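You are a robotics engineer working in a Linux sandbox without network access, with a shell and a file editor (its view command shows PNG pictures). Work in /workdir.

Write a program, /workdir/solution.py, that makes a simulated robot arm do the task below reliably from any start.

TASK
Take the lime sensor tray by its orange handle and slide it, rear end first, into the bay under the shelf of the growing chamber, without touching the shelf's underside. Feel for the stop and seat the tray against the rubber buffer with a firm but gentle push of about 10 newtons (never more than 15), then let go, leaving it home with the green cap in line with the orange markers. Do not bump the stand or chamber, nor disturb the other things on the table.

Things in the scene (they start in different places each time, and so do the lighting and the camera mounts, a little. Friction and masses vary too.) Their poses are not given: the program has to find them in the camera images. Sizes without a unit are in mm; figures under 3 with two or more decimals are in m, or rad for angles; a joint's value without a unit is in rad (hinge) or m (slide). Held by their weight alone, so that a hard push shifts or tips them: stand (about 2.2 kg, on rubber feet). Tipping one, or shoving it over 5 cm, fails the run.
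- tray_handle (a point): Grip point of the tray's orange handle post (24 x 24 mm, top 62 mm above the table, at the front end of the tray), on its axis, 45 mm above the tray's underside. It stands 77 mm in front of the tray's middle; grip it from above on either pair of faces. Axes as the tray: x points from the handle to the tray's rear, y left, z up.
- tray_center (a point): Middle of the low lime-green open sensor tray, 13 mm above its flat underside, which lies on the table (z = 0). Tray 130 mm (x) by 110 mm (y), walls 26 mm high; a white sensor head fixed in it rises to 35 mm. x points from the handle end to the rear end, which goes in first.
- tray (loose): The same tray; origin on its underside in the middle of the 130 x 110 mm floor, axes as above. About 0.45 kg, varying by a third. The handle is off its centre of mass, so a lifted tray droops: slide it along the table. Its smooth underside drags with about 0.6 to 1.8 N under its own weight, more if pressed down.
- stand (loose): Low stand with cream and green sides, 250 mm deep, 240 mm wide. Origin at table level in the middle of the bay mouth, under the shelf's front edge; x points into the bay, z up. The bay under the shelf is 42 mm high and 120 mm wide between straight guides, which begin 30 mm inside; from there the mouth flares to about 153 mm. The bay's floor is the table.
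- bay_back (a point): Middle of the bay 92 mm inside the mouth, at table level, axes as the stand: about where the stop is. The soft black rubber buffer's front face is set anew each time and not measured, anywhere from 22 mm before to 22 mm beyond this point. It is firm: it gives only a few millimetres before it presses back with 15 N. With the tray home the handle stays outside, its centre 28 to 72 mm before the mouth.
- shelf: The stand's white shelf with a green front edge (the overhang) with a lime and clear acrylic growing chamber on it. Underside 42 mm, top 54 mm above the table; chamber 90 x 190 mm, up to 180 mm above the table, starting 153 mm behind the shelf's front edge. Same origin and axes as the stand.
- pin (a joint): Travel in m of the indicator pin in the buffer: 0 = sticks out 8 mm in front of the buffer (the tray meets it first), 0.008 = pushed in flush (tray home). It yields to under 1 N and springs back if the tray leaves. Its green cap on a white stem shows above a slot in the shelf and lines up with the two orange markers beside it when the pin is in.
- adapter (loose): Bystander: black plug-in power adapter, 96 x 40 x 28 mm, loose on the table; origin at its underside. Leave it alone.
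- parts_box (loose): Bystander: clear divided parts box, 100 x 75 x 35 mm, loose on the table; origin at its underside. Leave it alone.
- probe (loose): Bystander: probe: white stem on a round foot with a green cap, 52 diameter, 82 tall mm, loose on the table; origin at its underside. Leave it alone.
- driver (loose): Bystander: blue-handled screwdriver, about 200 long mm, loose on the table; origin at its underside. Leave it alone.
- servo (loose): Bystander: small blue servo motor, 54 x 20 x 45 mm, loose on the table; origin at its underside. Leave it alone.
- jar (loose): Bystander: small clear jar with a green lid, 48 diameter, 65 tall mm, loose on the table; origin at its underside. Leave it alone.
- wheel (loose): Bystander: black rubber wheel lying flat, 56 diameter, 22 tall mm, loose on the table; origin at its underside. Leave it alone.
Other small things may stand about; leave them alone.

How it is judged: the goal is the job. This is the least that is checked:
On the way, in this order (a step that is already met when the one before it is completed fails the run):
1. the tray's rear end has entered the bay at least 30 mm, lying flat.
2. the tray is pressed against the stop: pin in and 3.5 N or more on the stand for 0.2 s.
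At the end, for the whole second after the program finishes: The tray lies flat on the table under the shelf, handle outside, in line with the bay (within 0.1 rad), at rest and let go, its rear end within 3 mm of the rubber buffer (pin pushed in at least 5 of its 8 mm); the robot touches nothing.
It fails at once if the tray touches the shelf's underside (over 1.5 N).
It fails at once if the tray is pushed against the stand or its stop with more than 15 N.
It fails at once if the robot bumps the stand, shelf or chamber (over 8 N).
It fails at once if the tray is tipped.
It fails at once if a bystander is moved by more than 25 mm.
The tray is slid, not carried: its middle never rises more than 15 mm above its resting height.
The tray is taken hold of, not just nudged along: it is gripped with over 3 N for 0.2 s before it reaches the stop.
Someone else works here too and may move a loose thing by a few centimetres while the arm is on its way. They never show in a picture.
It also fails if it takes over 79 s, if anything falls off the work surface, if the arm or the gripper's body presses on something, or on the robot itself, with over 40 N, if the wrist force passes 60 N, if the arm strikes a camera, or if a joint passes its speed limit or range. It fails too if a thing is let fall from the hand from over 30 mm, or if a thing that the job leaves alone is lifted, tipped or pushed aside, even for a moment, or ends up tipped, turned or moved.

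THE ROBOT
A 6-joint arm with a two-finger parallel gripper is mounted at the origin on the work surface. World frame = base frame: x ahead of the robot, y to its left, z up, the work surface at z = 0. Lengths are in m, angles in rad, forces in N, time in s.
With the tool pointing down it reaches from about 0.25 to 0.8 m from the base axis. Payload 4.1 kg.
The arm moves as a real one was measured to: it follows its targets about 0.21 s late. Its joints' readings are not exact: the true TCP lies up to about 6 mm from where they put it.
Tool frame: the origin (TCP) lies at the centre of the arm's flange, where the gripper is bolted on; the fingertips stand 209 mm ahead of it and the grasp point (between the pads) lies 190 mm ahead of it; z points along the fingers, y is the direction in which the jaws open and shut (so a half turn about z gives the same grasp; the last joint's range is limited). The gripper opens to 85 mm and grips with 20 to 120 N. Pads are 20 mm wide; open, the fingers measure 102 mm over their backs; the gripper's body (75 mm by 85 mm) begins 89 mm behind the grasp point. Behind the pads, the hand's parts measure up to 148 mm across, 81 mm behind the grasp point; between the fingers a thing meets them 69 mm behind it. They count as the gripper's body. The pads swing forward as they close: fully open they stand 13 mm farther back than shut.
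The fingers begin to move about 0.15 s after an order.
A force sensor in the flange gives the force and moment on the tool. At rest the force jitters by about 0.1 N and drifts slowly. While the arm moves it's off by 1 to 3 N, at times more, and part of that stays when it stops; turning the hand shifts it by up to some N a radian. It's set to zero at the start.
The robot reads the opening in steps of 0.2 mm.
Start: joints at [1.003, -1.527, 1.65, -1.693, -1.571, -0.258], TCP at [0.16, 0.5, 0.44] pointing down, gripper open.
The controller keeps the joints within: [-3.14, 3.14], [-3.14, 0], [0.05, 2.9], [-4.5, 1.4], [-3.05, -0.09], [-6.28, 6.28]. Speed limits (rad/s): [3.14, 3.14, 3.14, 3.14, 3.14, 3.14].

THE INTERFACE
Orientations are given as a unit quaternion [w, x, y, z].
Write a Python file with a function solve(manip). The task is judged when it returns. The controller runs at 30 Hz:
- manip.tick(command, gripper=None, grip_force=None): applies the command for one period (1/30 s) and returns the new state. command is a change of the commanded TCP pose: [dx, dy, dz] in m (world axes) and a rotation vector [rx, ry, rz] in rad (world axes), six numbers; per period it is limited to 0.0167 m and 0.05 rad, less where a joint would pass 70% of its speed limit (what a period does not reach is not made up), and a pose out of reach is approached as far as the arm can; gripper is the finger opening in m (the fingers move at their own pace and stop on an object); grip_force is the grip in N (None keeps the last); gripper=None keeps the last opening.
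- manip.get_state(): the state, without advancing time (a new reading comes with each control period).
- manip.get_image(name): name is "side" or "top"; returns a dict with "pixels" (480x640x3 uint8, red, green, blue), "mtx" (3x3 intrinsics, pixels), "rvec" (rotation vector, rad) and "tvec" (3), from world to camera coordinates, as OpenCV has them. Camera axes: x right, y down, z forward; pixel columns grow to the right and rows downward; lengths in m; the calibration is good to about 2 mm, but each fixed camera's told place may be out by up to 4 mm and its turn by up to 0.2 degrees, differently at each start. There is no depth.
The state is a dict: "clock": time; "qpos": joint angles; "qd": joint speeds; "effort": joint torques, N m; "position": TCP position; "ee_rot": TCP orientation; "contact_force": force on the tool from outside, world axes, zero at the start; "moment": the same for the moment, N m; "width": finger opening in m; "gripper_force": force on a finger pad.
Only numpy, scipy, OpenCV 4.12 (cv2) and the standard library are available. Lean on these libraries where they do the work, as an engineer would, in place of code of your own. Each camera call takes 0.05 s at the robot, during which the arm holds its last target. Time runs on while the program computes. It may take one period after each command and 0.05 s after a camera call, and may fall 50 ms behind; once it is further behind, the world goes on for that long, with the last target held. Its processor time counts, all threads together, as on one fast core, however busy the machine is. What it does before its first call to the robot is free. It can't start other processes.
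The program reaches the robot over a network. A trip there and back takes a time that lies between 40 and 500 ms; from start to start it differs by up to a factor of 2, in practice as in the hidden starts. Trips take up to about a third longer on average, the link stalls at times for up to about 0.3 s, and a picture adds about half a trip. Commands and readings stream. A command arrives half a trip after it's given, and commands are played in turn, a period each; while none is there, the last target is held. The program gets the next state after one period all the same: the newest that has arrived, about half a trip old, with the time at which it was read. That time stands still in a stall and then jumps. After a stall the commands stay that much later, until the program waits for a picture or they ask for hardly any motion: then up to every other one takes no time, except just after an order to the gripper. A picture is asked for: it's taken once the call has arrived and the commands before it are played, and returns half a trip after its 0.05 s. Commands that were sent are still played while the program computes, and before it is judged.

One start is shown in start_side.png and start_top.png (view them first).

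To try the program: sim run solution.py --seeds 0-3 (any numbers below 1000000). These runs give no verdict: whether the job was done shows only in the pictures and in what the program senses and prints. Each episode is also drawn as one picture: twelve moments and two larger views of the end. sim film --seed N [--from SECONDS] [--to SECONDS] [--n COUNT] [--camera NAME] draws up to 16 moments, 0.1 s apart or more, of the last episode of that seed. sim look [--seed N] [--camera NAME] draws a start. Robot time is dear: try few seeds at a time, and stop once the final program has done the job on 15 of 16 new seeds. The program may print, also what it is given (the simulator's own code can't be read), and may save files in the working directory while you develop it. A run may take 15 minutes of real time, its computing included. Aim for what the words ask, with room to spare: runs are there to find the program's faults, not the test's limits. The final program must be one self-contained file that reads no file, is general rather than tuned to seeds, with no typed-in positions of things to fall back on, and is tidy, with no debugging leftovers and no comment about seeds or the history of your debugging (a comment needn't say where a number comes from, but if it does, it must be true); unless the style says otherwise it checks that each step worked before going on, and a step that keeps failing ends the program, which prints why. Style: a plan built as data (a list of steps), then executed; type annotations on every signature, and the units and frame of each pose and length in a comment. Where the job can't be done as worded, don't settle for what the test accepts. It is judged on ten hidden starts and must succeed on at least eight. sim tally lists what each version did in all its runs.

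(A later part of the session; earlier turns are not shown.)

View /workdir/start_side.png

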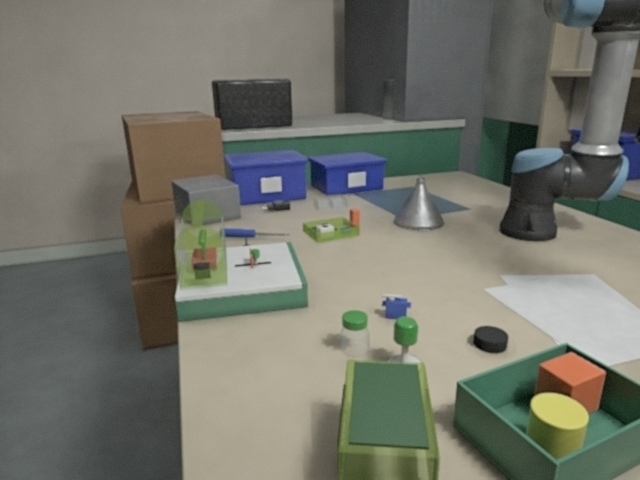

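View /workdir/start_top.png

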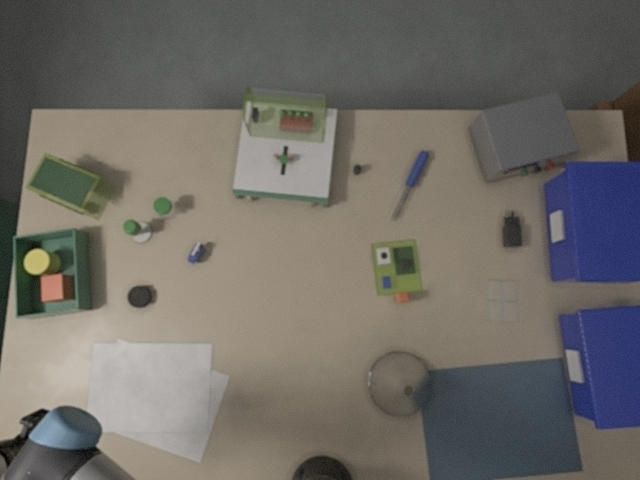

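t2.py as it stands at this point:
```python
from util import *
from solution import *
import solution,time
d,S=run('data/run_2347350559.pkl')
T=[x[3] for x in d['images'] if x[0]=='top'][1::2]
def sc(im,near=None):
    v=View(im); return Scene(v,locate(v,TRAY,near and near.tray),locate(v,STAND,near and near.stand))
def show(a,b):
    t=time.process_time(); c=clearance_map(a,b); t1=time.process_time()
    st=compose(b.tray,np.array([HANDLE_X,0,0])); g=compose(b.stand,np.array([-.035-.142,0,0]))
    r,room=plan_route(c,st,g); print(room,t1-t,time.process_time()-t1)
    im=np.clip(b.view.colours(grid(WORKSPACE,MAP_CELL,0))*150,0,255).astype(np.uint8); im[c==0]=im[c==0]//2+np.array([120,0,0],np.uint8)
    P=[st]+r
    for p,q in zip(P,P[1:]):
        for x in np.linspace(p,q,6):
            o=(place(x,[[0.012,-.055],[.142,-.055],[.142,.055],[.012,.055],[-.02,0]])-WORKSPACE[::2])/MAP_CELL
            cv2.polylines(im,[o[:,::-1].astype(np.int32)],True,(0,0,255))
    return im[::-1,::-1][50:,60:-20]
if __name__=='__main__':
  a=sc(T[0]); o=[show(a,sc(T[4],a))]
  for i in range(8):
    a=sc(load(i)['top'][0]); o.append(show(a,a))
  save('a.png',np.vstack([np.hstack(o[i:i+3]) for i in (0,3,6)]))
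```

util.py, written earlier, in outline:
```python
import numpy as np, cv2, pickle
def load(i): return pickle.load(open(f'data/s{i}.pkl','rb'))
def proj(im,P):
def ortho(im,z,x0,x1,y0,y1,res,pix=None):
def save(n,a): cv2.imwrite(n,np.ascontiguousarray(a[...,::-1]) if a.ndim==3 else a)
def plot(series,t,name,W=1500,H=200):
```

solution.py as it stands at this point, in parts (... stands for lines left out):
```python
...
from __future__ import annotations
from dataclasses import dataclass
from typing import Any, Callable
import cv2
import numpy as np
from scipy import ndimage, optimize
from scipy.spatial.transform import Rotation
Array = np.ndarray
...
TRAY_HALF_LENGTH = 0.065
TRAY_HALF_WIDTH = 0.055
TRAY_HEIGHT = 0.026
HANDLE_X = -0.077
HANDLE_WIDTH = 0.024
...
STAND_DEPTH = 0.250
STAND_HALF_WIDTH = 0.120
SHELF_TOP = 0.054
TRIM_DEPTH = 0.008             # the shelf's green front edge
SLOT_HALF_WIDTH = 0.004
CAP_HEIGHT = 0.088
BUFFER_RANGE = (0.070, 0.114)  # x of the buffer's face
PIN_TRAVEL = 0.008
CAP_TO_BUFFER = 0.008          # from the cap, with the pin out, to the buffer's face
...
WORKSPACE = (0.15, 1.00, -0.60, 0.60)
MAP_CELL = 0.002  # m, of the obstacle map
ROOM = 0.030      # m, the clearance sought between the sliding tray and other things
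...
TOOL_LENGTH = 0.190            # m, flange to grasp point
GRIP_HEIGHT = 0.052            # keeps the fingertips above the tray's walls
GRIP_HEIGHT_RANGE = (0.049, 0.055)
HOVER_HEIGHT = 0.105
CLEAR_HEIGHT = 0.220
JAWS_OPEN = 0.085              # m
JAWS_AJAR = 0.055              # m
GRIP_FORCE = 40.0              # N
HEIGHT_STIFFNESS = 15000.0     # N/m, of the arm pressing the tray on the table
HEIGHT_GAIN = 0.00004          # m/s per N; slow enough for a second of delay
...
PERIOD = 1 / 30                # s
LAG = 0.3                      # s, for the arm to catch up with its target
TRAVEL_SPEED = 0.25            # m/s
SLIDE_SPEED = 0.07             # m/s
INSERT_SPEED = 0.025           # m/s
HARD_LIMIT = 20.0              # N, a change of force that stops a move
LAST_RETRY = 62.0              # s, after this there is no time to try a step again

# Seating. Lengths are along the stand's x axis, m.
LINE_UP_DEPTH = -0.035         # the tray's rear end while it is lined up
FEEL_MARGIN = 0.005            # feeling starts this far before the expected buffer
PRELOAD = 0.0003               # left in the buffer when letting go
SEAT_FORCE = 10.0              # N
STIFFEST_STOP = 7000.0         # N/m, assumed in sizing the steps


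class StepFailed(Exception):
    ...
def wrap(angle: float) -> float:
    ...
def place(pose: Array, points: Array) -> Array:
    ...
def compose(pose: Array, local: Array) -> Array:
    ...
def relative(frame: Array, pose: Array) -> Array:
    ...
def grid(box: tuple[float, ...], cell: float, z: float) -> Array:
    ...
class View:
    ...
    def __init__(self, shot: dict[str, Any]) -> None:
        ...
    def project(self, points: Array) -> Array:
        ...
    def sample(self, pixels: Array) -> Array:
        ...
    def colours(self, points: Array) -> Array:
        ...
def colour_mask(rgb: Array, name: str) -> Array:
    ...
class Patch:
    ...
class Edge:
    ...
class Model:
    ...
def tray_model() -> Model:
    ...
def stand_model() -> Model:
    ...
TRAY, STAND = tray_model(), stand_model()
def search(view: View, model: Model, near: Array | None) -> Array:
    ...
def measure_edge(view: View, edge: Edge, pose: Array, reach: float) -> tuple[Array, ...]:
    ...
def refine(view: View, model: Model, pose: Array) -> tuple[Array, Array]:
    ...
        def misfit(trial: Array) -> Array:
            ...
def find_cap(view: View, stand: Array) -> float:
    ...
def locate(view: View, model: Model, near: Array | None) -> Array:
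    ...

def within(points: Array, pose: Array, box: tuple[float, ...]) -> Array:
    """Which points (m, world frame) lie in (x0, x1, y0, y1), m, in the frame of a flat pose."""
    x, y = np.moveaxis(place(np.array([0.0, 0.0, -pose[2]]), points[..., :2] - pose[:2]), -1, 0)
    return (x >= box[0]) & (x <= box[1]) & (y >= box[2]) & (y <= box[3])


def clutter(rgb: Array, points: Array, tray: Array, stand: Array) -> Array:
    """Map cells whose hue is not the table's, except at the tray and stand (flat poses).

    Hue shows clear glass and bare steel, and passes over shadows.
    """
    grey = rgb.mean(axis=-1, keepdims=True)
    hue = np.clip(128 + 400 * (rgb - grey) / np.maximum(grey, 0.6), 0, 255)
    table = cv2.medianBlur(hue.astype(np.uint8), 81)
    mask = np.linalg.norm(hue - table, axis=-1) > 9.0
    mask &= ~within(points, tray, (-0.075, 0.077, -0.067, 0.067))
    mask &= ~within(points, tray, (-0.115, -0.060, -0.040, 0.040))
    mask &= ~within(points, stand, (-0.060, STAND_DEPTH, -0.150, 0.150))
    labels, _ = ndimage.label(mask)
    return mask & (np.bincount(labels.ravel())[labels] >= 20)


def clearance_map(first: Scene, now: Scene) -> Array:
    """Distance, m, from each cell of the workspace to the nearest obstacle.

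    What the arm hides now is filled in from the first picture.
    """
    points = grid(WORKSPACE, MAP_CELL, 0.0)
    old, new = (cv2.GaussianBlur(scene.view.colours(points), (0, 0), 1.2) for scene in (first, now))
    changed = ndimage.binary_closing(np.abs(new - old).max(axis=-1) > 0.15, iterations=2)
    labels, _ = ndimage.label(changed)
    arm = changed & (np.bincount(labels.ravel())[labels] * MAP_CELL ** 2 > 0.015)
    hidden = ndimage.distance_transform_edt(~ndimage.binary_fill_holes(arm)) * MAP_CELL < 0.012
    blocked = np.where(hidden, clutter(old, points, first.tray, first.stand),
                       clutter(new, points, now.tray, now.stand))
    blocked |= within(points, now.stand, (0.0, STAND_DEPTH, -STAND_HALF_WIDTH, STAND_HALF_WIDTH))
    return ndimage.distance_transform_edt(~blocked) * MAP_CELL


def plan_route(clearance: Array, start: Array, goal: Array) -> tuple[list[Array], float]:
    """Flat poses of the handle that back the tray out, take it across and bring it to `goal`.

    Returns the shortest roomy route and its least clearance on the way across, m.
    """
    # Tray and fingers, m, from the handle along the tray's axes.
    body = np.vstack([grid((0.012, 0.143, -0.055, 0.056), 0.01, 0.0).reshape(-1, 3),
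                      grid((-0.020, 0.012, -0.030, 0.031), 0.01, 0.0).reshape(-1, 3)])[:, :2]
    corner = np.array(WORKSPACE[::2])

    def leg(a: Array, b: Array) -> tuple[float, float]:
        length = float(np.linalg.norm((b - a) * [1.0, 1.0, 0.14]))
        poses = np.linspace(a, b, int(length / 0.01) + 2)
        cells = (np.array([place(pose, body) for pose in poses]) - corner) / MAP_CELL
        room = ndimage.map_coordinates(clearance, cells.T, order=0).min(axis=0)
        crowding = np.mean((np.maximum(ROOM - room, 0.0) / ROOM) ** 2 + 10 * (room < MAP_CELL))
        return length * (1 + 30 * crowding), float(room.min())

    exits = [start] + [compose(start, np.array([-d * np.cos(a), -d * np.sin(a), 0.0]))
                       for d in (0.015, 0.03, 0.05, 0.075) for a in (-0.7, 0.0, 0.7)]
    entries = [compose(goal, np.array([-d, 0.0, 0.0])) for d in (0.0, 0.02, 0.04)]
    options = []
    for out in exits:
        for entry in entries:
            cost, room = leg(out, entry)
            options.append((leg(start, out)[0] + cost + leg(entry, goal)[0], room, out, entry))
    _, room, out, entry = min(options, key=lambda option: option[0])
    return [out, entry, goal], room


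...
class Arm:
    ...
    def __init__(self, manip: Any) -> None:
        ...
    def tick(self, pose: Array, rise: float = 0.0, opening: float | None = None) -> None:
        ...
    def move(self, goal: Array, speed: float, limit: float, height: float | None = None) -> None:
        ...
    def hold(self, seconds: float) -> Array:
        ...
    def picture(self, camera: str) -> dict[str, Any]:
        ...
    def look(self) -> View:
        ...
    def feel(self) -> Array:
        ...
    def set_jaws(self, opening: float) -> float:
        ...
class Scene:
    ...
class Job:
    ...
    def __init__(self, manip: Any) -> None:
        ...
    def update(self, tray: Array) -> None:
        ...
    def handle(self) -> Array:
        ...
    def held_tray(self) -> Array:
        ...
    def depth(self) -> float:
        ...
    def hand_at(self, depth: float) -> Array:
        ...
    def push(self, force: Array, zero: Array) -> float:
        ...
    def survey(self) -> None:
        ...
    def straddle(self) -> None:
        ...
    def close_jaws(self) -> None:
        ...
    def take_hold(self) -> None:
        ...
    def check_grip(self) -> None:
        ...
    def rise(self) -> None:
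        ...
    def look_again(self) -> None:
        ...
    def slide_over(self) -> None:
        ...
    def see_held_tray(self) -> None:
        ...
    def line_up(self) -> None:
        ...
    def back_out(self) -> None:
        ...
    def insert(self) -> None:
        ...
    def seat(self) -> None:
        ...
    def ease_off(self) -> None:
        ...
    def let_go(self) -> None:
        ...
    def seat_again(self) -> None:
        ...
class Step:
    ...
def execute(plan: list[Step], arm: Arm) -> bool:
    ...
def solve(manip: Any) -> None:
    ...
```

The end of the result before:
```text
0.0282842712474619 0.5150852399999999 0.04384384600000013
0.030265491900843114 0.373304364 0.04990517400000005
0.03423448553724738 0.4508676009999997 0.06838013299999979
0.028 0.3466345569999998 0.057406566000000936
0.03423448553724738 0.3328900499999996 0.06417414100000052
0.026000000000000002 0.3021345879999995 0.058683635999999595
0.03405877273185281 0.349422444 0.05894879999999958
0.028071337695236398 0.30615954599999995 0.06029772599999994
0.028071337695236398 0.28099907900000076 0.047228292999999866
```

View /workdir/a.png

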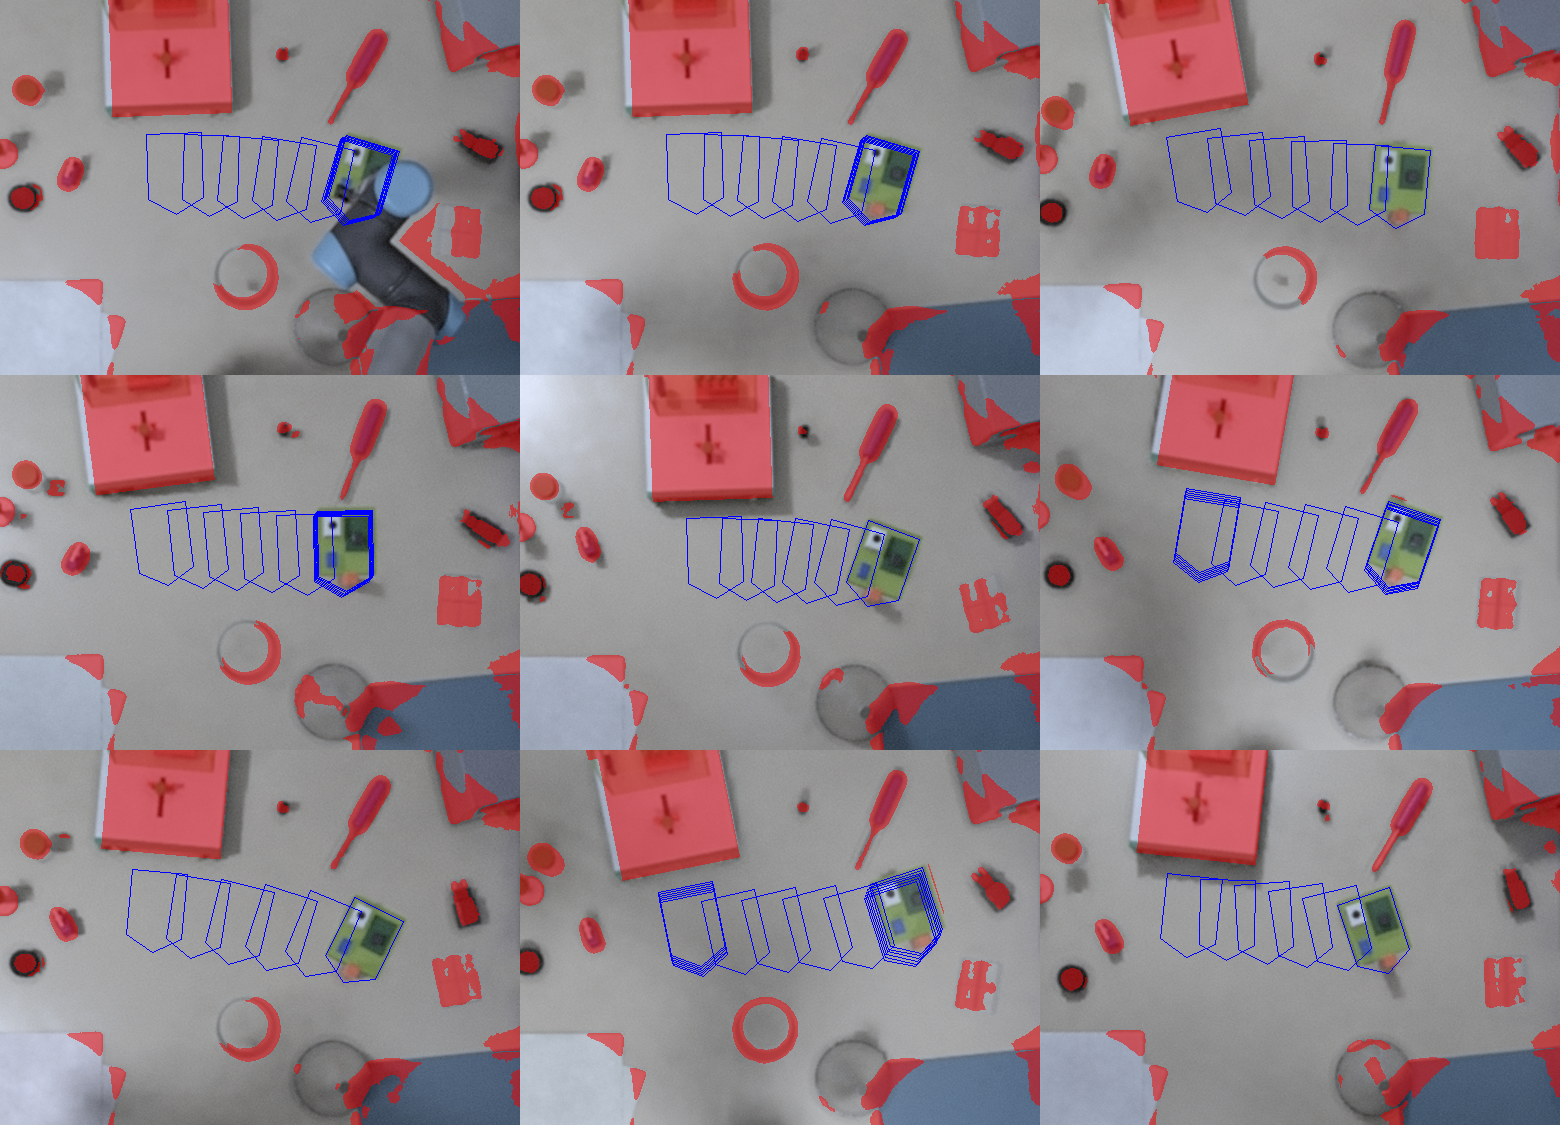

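```bash
cd /workdir; python3 - <<'E'
s=open('solution.py').read()
a=s.index('def clutter('); b=s.index('def plan_route')
s=s[:a]+'''def clearance_map(first: Scene, now: Scene) -> Array:
    """Distance, m, from each cell of the workspace to the nearest obstacle.

    Obstacles are found by hue, which shows clear glass and bare steel but passes
    over shadows. What the arm hides now is filled in from the first picture.
    """
    points = grid(WORKSPACE, MAP_CELL, TRAY_HEIGHT / 2)
    old, new = (cv2.GaussianBlur(scene.view.colours(points), (0, 0), 1.2) for scene in (first, now))
    changed = ndimage.binary_closing(np.abs(new - old).max(axis=-1) > 0.15, iterations=2)
    arm = ndimage.binary_fill_holes(large_parts(changed, 0.015))
    hidden = ndimage.binary_dilation(arm, iterations=8)
    rgb = np.where(hidden[..., None], old, new)
    grey = rgb.mean(axis=-1, keepdims=True)
    hue = np.clip(128 + 400 * (rgb - grey) / np.maximum(grey, 0.6), 0, 255)
    blocked = np.linalg.norm(hue - cv2.medianBlur(hue.astype(np.uint8), 81), axis=-1) > 9.0
    # The tray is no obstacle and the stand's outline is known: drop both, with their fringes.
    for scene, shown in ((first, hidden), (now, ~hidden)):
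        blocked &= ~(shown & (within(points, scene.tray, (-0.078, 0.078, -0.068, 0.068))
                              | within(points, scene.tray, (-0.115, -0.060, -0.040, 0.040))
                              | within(points, scene.stand, (-0.060, STAND_DEPTH, -0.15, 0.15))))
    blocked = large_parts(blocked, 0.00008)
    blocked |= within(points, now.stand, (0.0, STAND_DEPTH, -STAND_HALF_WIDTH, STAND_HALF_WIDTH))
    return ndimage.distance_transform_edt(~blocked) * MAP_CELL


'''+s[b:]
s=s.replace('def clearance_map(','''def large_parts(mask: Array, area: float) -> Array:
    """The connected parts of a map's mask that cover at least `area`, m^2."""
    labels, _ = ndimage.label(mask)
    return mask & (np.bincount(labels.ravel())[labels] * MAP_CELL ** 2 >= area)


def clearance_map(''')
open('solution.py','w').write(s)
E
python3 t2.py; (sed 's/^FEEL_MARGIN = 0.005/FEEL_MARGIN = 0.014/' solution.py; cat logger.py) > dev.py; sim run dev.py --seeds 1
```

```text
0.03405877273185281 0.2927003359999998 0.031339808999999885
0.02785677655436824 0.22000187800000015 0.045821931999999954
0.03423448553724738 0.19556606200000015 0.03498657599999966
0.026076809620810597 0.19625896199999993 0.033571311000000215
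0.03405877273185281 0.23033270999999989 0.02967500699999981
0.03006659275674582 0.18182487900000055 0.037733747999999956
0.03405877273185281 0.1830818489999988 0.031840395000001465
0.034 0.18647081900000018 0.04126430999999897
0.032 0.19145914300000122 0.036574858999999904
seed 1: ran (39.23 s, 0.88 s of it while the program computed)
  peaks (forces smoothed over 0.04 s; joint_speed as a share of its limit): {'wrist_N': 14.33, 'joint_speed': 0.36}
  printed:
      0.0 s  find the tray and the stand
      0.3 s  take hold of the handle
     10.2 s  slide the tray to the bay
      least clearance on the route 35 mm
     16.1 s  slide the tray in
      tray +0.7 mm and -0.008 rad from the bay's axis
     21.4 s  seat the tray
    DBG [-6.   -4.8  -3.6  -2.4  -1.2  -0.    1.2   2.4   3.58  4.28  4.69  4.97
      5.17] [ 0.   0.1  0.3  0.3  0.1 -0.   0.3  1.8  5.1  7.1  8.1  9.   9.7]
      pressed with 9.8 N; buffer 69.5 mm inside the mouth, -6.2 mm from where it was expected
     32.9 s  let go with the tray home
      pin in by 7.0 mm; stand moved 0.1 mm
    Done: the tray is home.
    data/run_2601640599.pkl
seed 1 drawn, picture: /workdir/pics/film_10_1.png
1 run
```

```bash
cd /workdir; python3 -c "
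from util import *
d,S=run('data/run_2601640599.pkl')
plot([('pos',S['position']),('F',S['contact_force']),('M',S['moment']),('w',S['width']),('z',np.clip(S['position'][:,2],0,.245))],S['clock'],'a.png')
T=[x[3] for x in d['images'] if x[0]=='top']; Sd=[x[3]['pixels'] for x in d['images'] if x[0]=='side']
f=lambda a:cv2.resize(a,None,fx=4,fy=4,interpolation=cv2.INTER_CUBIC)
save('b.png',np.vstack([np.hstack([f(Sd[i][200:340,220:400]) for i in (2,-3)]),np.hstack([ortho(T[i],.088,.56,.84,-.0,.36,.0005)[:560,:720] for i in (0,-1)])]))
"
```

View /workdir/a.png

View /workdir/b.png

View /workdir/pics/film_10_1.png

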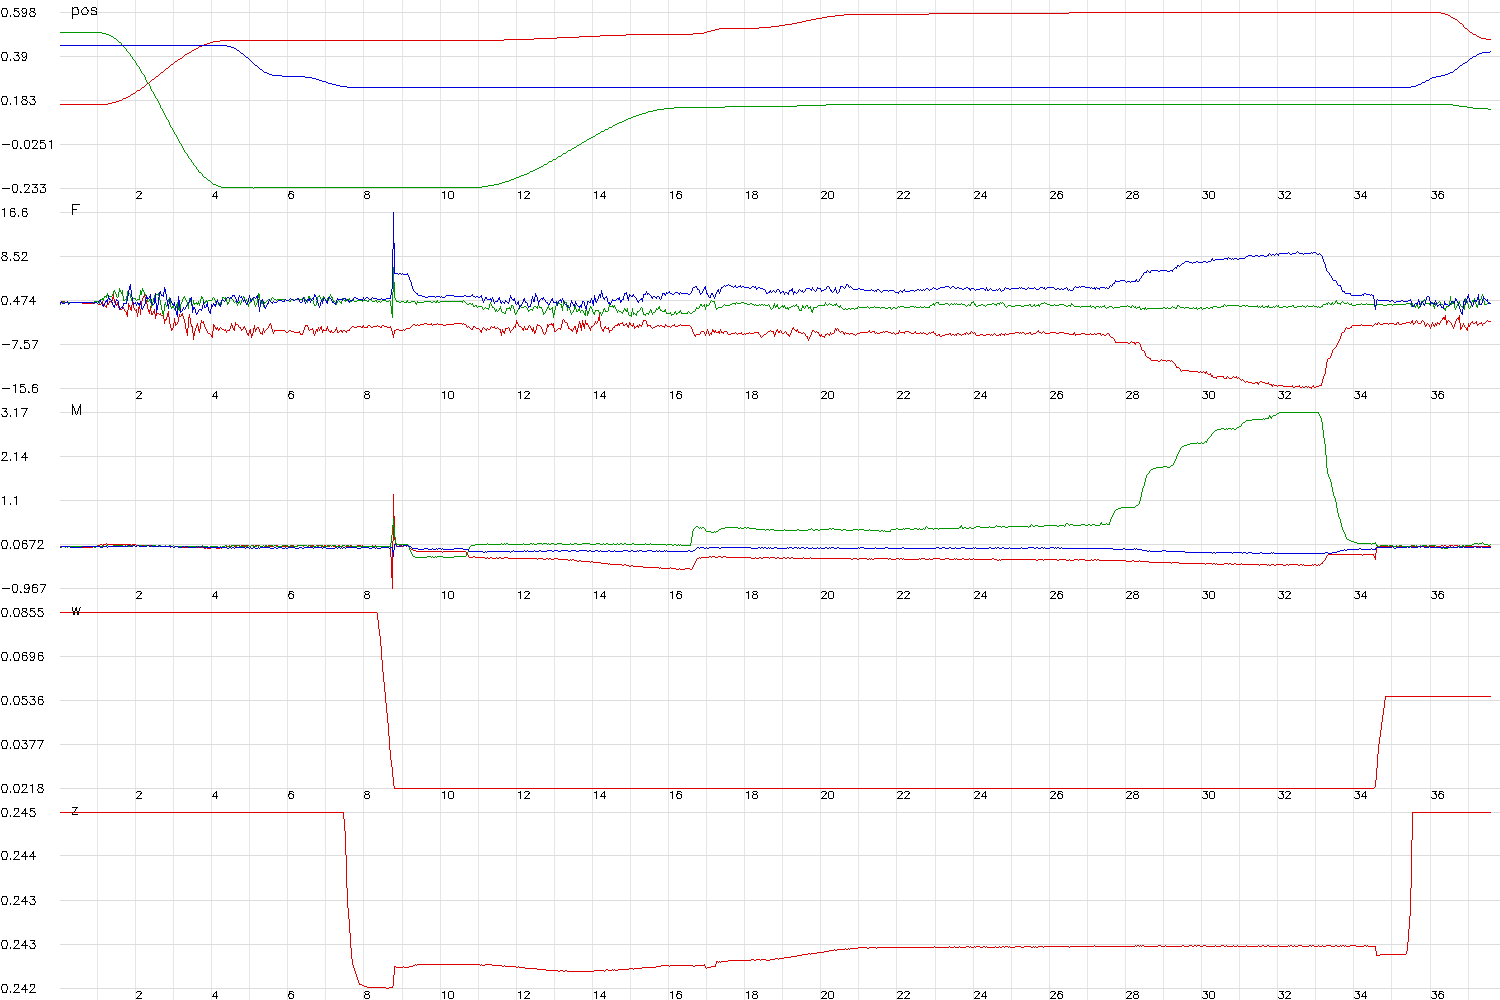

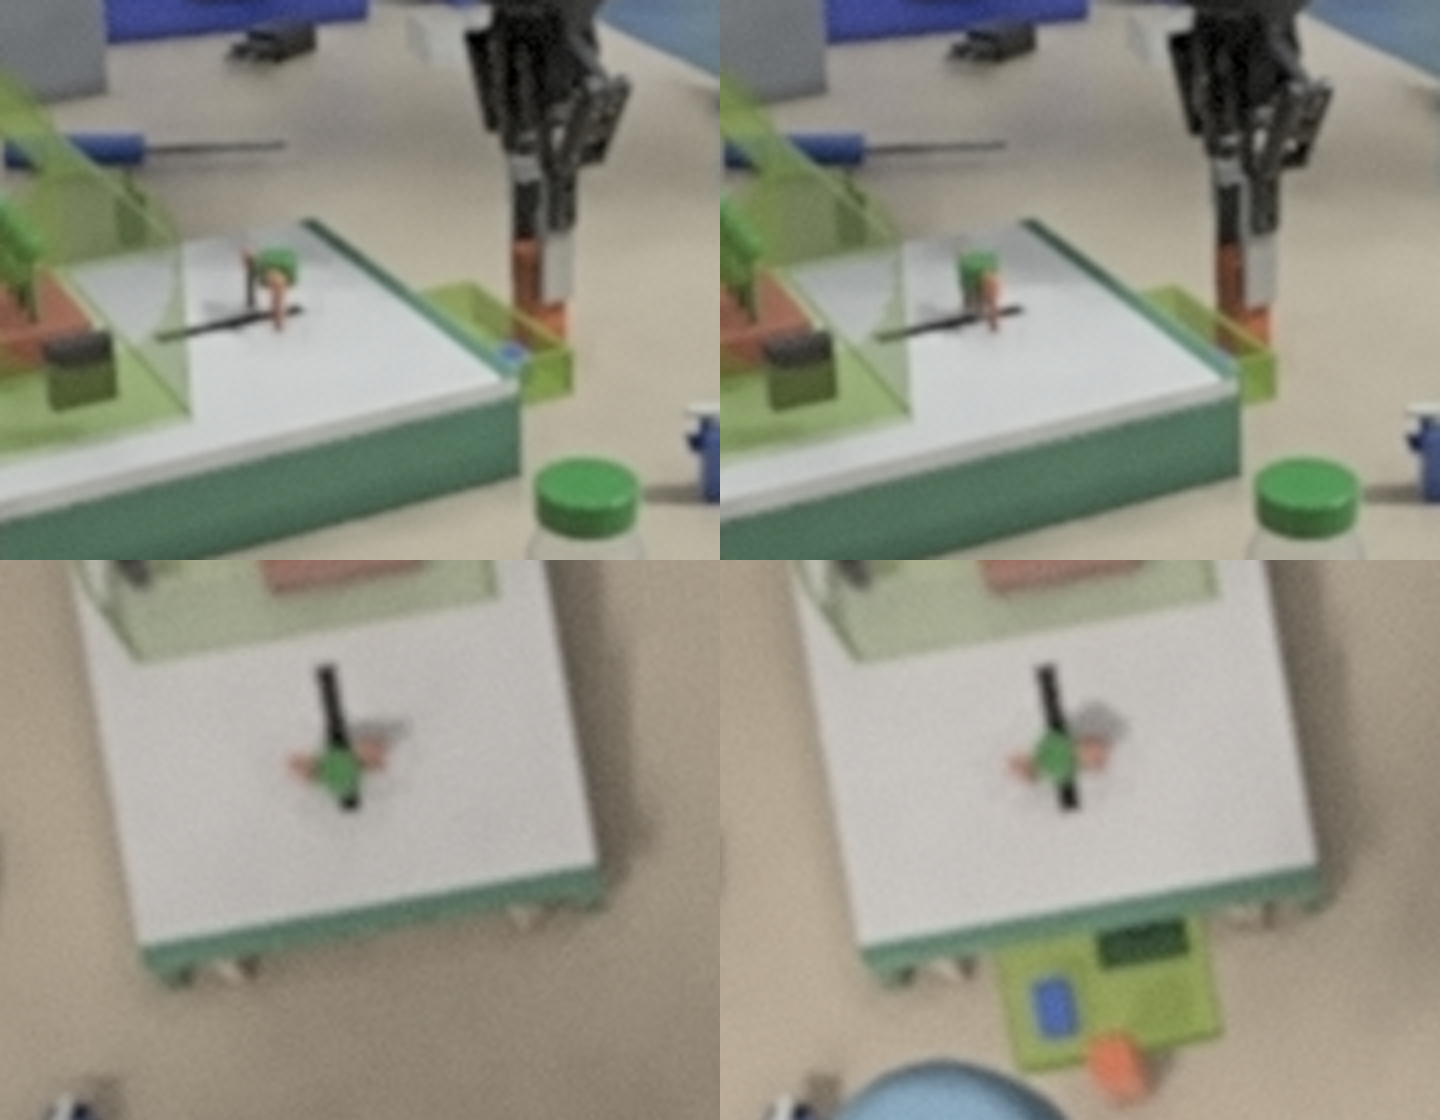

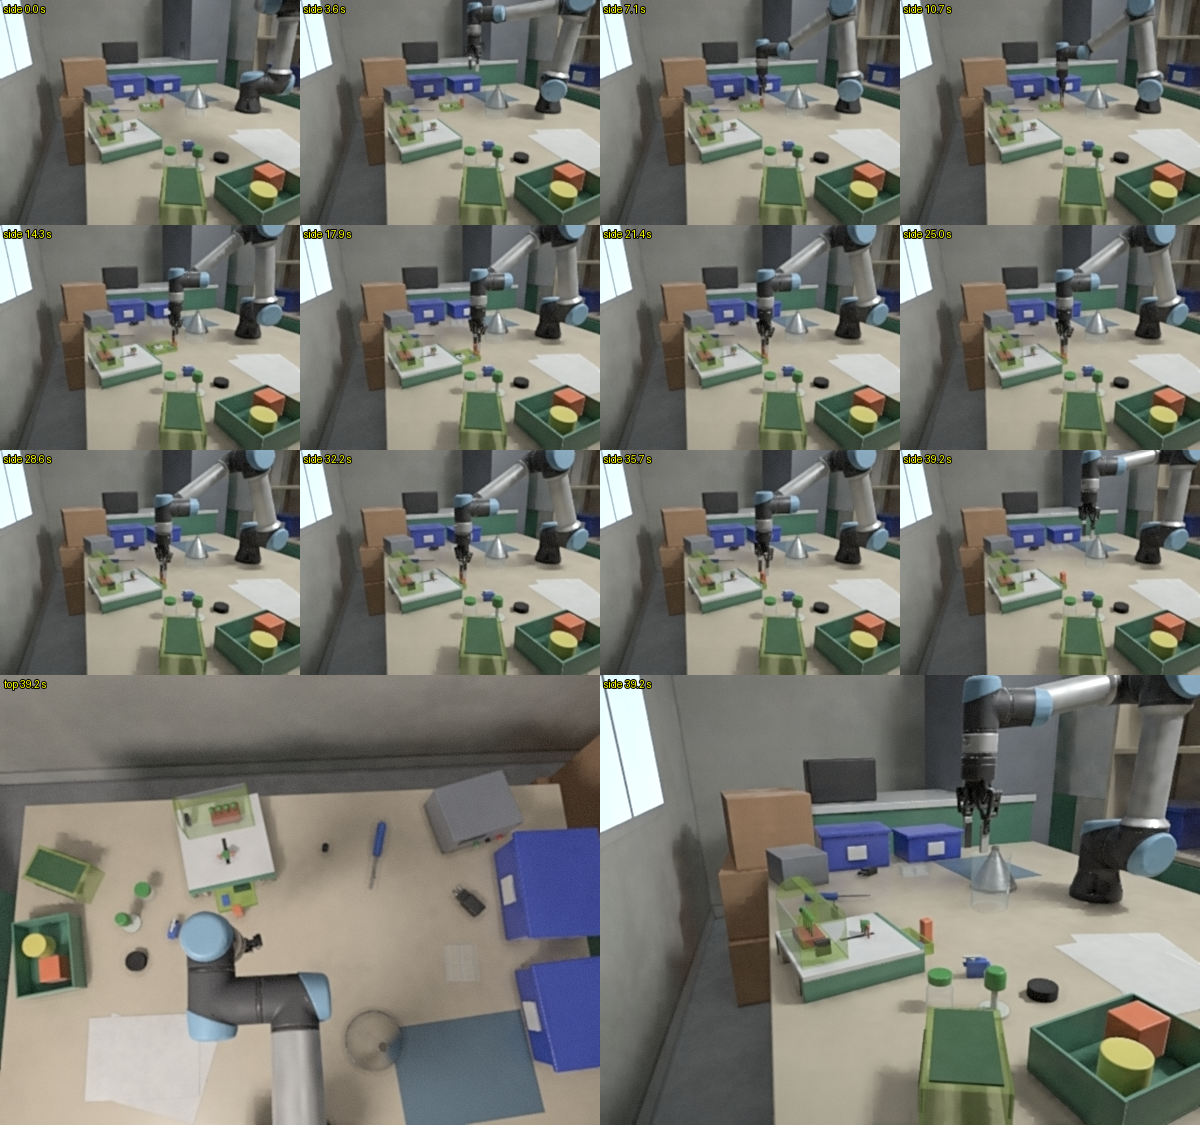

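```bash
cd /workdir; cat > t3.py <<'E'
from util import *
from solution import *
import sys
np.set_printoptions(precision=4,suppress=True,linewidth=200)
d,S=run(sys.argv[1])
T=[x[3] for x in d['images'] if x[0]=='top']
st=locate(View(T[-1]),STAND,None)
for im in T:
    v=View(im); s=refine(v,STAND,st)[0]
    P=grid((0.04,0.14,-0.03,0.03),0.001,CAP_HEIGHT); c=v.colours(place(s,P))
    w=np.maximum(c[...,0]-c[...,1]-0.1,0)
    try: print('top',s,find_cap(v,s),np.average(P[...,0],weights=w))
    except Exception as e: print(e)
v=View(T[-1]); t,q=refine(v,TRAY,compose(st,np.array([find_cap(v,st)-0.005-0.065,0,0]))); print('tray',relative(st,t)+[.065,0,0],q)
for n,k,c,im in d['images']:
    if n=='side':
        v=View(im); u=v.project(place(st,np.array([.085,0,.085]))).astype(int)
        r=v.rgb[u[1]-12:u[1]+12,u[0]-20:u[0]+20]; w=np.maximum(r[...,1]-np.maximum(r[...,0],r[...,2])-.08,0)
        print(round(c,1),np.round(np.array(ndimage.center_of_mass(w))*2.0,2),S['position'][min(k+5,len(S['clock'])-1)],S['contact_force'][min(k+5,len(S['clock'])-1)].round(1))
E
python3 t3.py data/run_2601640599.pkl
```

```text
top [0.6685 0.1798 0.1789] 0.06774885345589374 0.07300981789278248
top [0.6685 0.1797 0.1798] 0.06780090563119406 0.07285532348808428
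top [0.6685 0.1798 0.1792] 0.06786108759632832 0.07302298348586757
top [0.6685 0.1798 0.1795] 0.0678431688590606 0.07292266666620989
top [0.6684 0.1799 0.1789] 0.06772756590919496 0.07288586686766953
top [0.6685 0.1799 0.1791] 0.06767165815243656 0.07281760771217223
top [0.6684 0.1798 0.1794] 0.07470301401628475 0.07302126374847917
tray [0.0697 0.0021 0.007 ] [0.5  0.   0.45 1.   1.  ]
8.6 [24.03 50.49] [ 0.4638 -0.2321  0.2424] [-5.1  1.   5.3]
9.6 [24.1  50.66] [ 0.4637 -0.2321  0.2424] [-4.2  0.1  1.1]
21.2 [23.74 50.77] [0.5873 0.1616 0.2427] [-5.2 -0.8  2.2]
22.4 [23.87 49.27] [0.5884 0.1618 0.2427] [-5.6 -0.9  2.3]
23.3 [23.84 47.95] [0.5896 0.162  0.2427] [-6.  -0.2  2.7]
24.2 [24.32 46.06] [0.5908 0.1622 0.2427] [-5.9 -0.3  2.4]
25.1 [24.47 44.77] [0.592  0.1624 0.2427] [-5.6 -0.5  2.5]
26.1 [24.87 43.42] [0.5932 0.1626 0.2427] [-5.5 -0.3  2.4]
27.0 [25.34 42.67] [0.5943 0.1628 0.2427] [-5.7 -0.9  2.7]
27.9 [25.72 41.26] [0.5955 0.1631 0.2427] [-7.4 -0.7  3.9]
28.8 [25.92 40.4 ] [0.5965 0.1633 0.2427] [-10.6  -0.8   5.9]
29.7 [26.46 39.67] [0.5971 0.1635 0.2427] [-12.7  -1.2   7.5]
30.5 [26.21 39.56] [0.5975 0.1636 0.2427] [-13.8  -0.5   8. ]
31.4 [26.04 39.57] [0.5977 0.1636 0.2427] [-14.5  -0.8   8.7]
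32.2 [25.98 39.35] [0.5979 0.1637 0.2427] [-15.2  -0.6   8.9]
34.1 [25.74 41.26] [0.5953 0.163  0.2427] [-4.1 -0.3  1.6]
34.8 [25.59 41.76] [0.5952 0.163  0.2426] [-3.8 -0.5  0.4]
```

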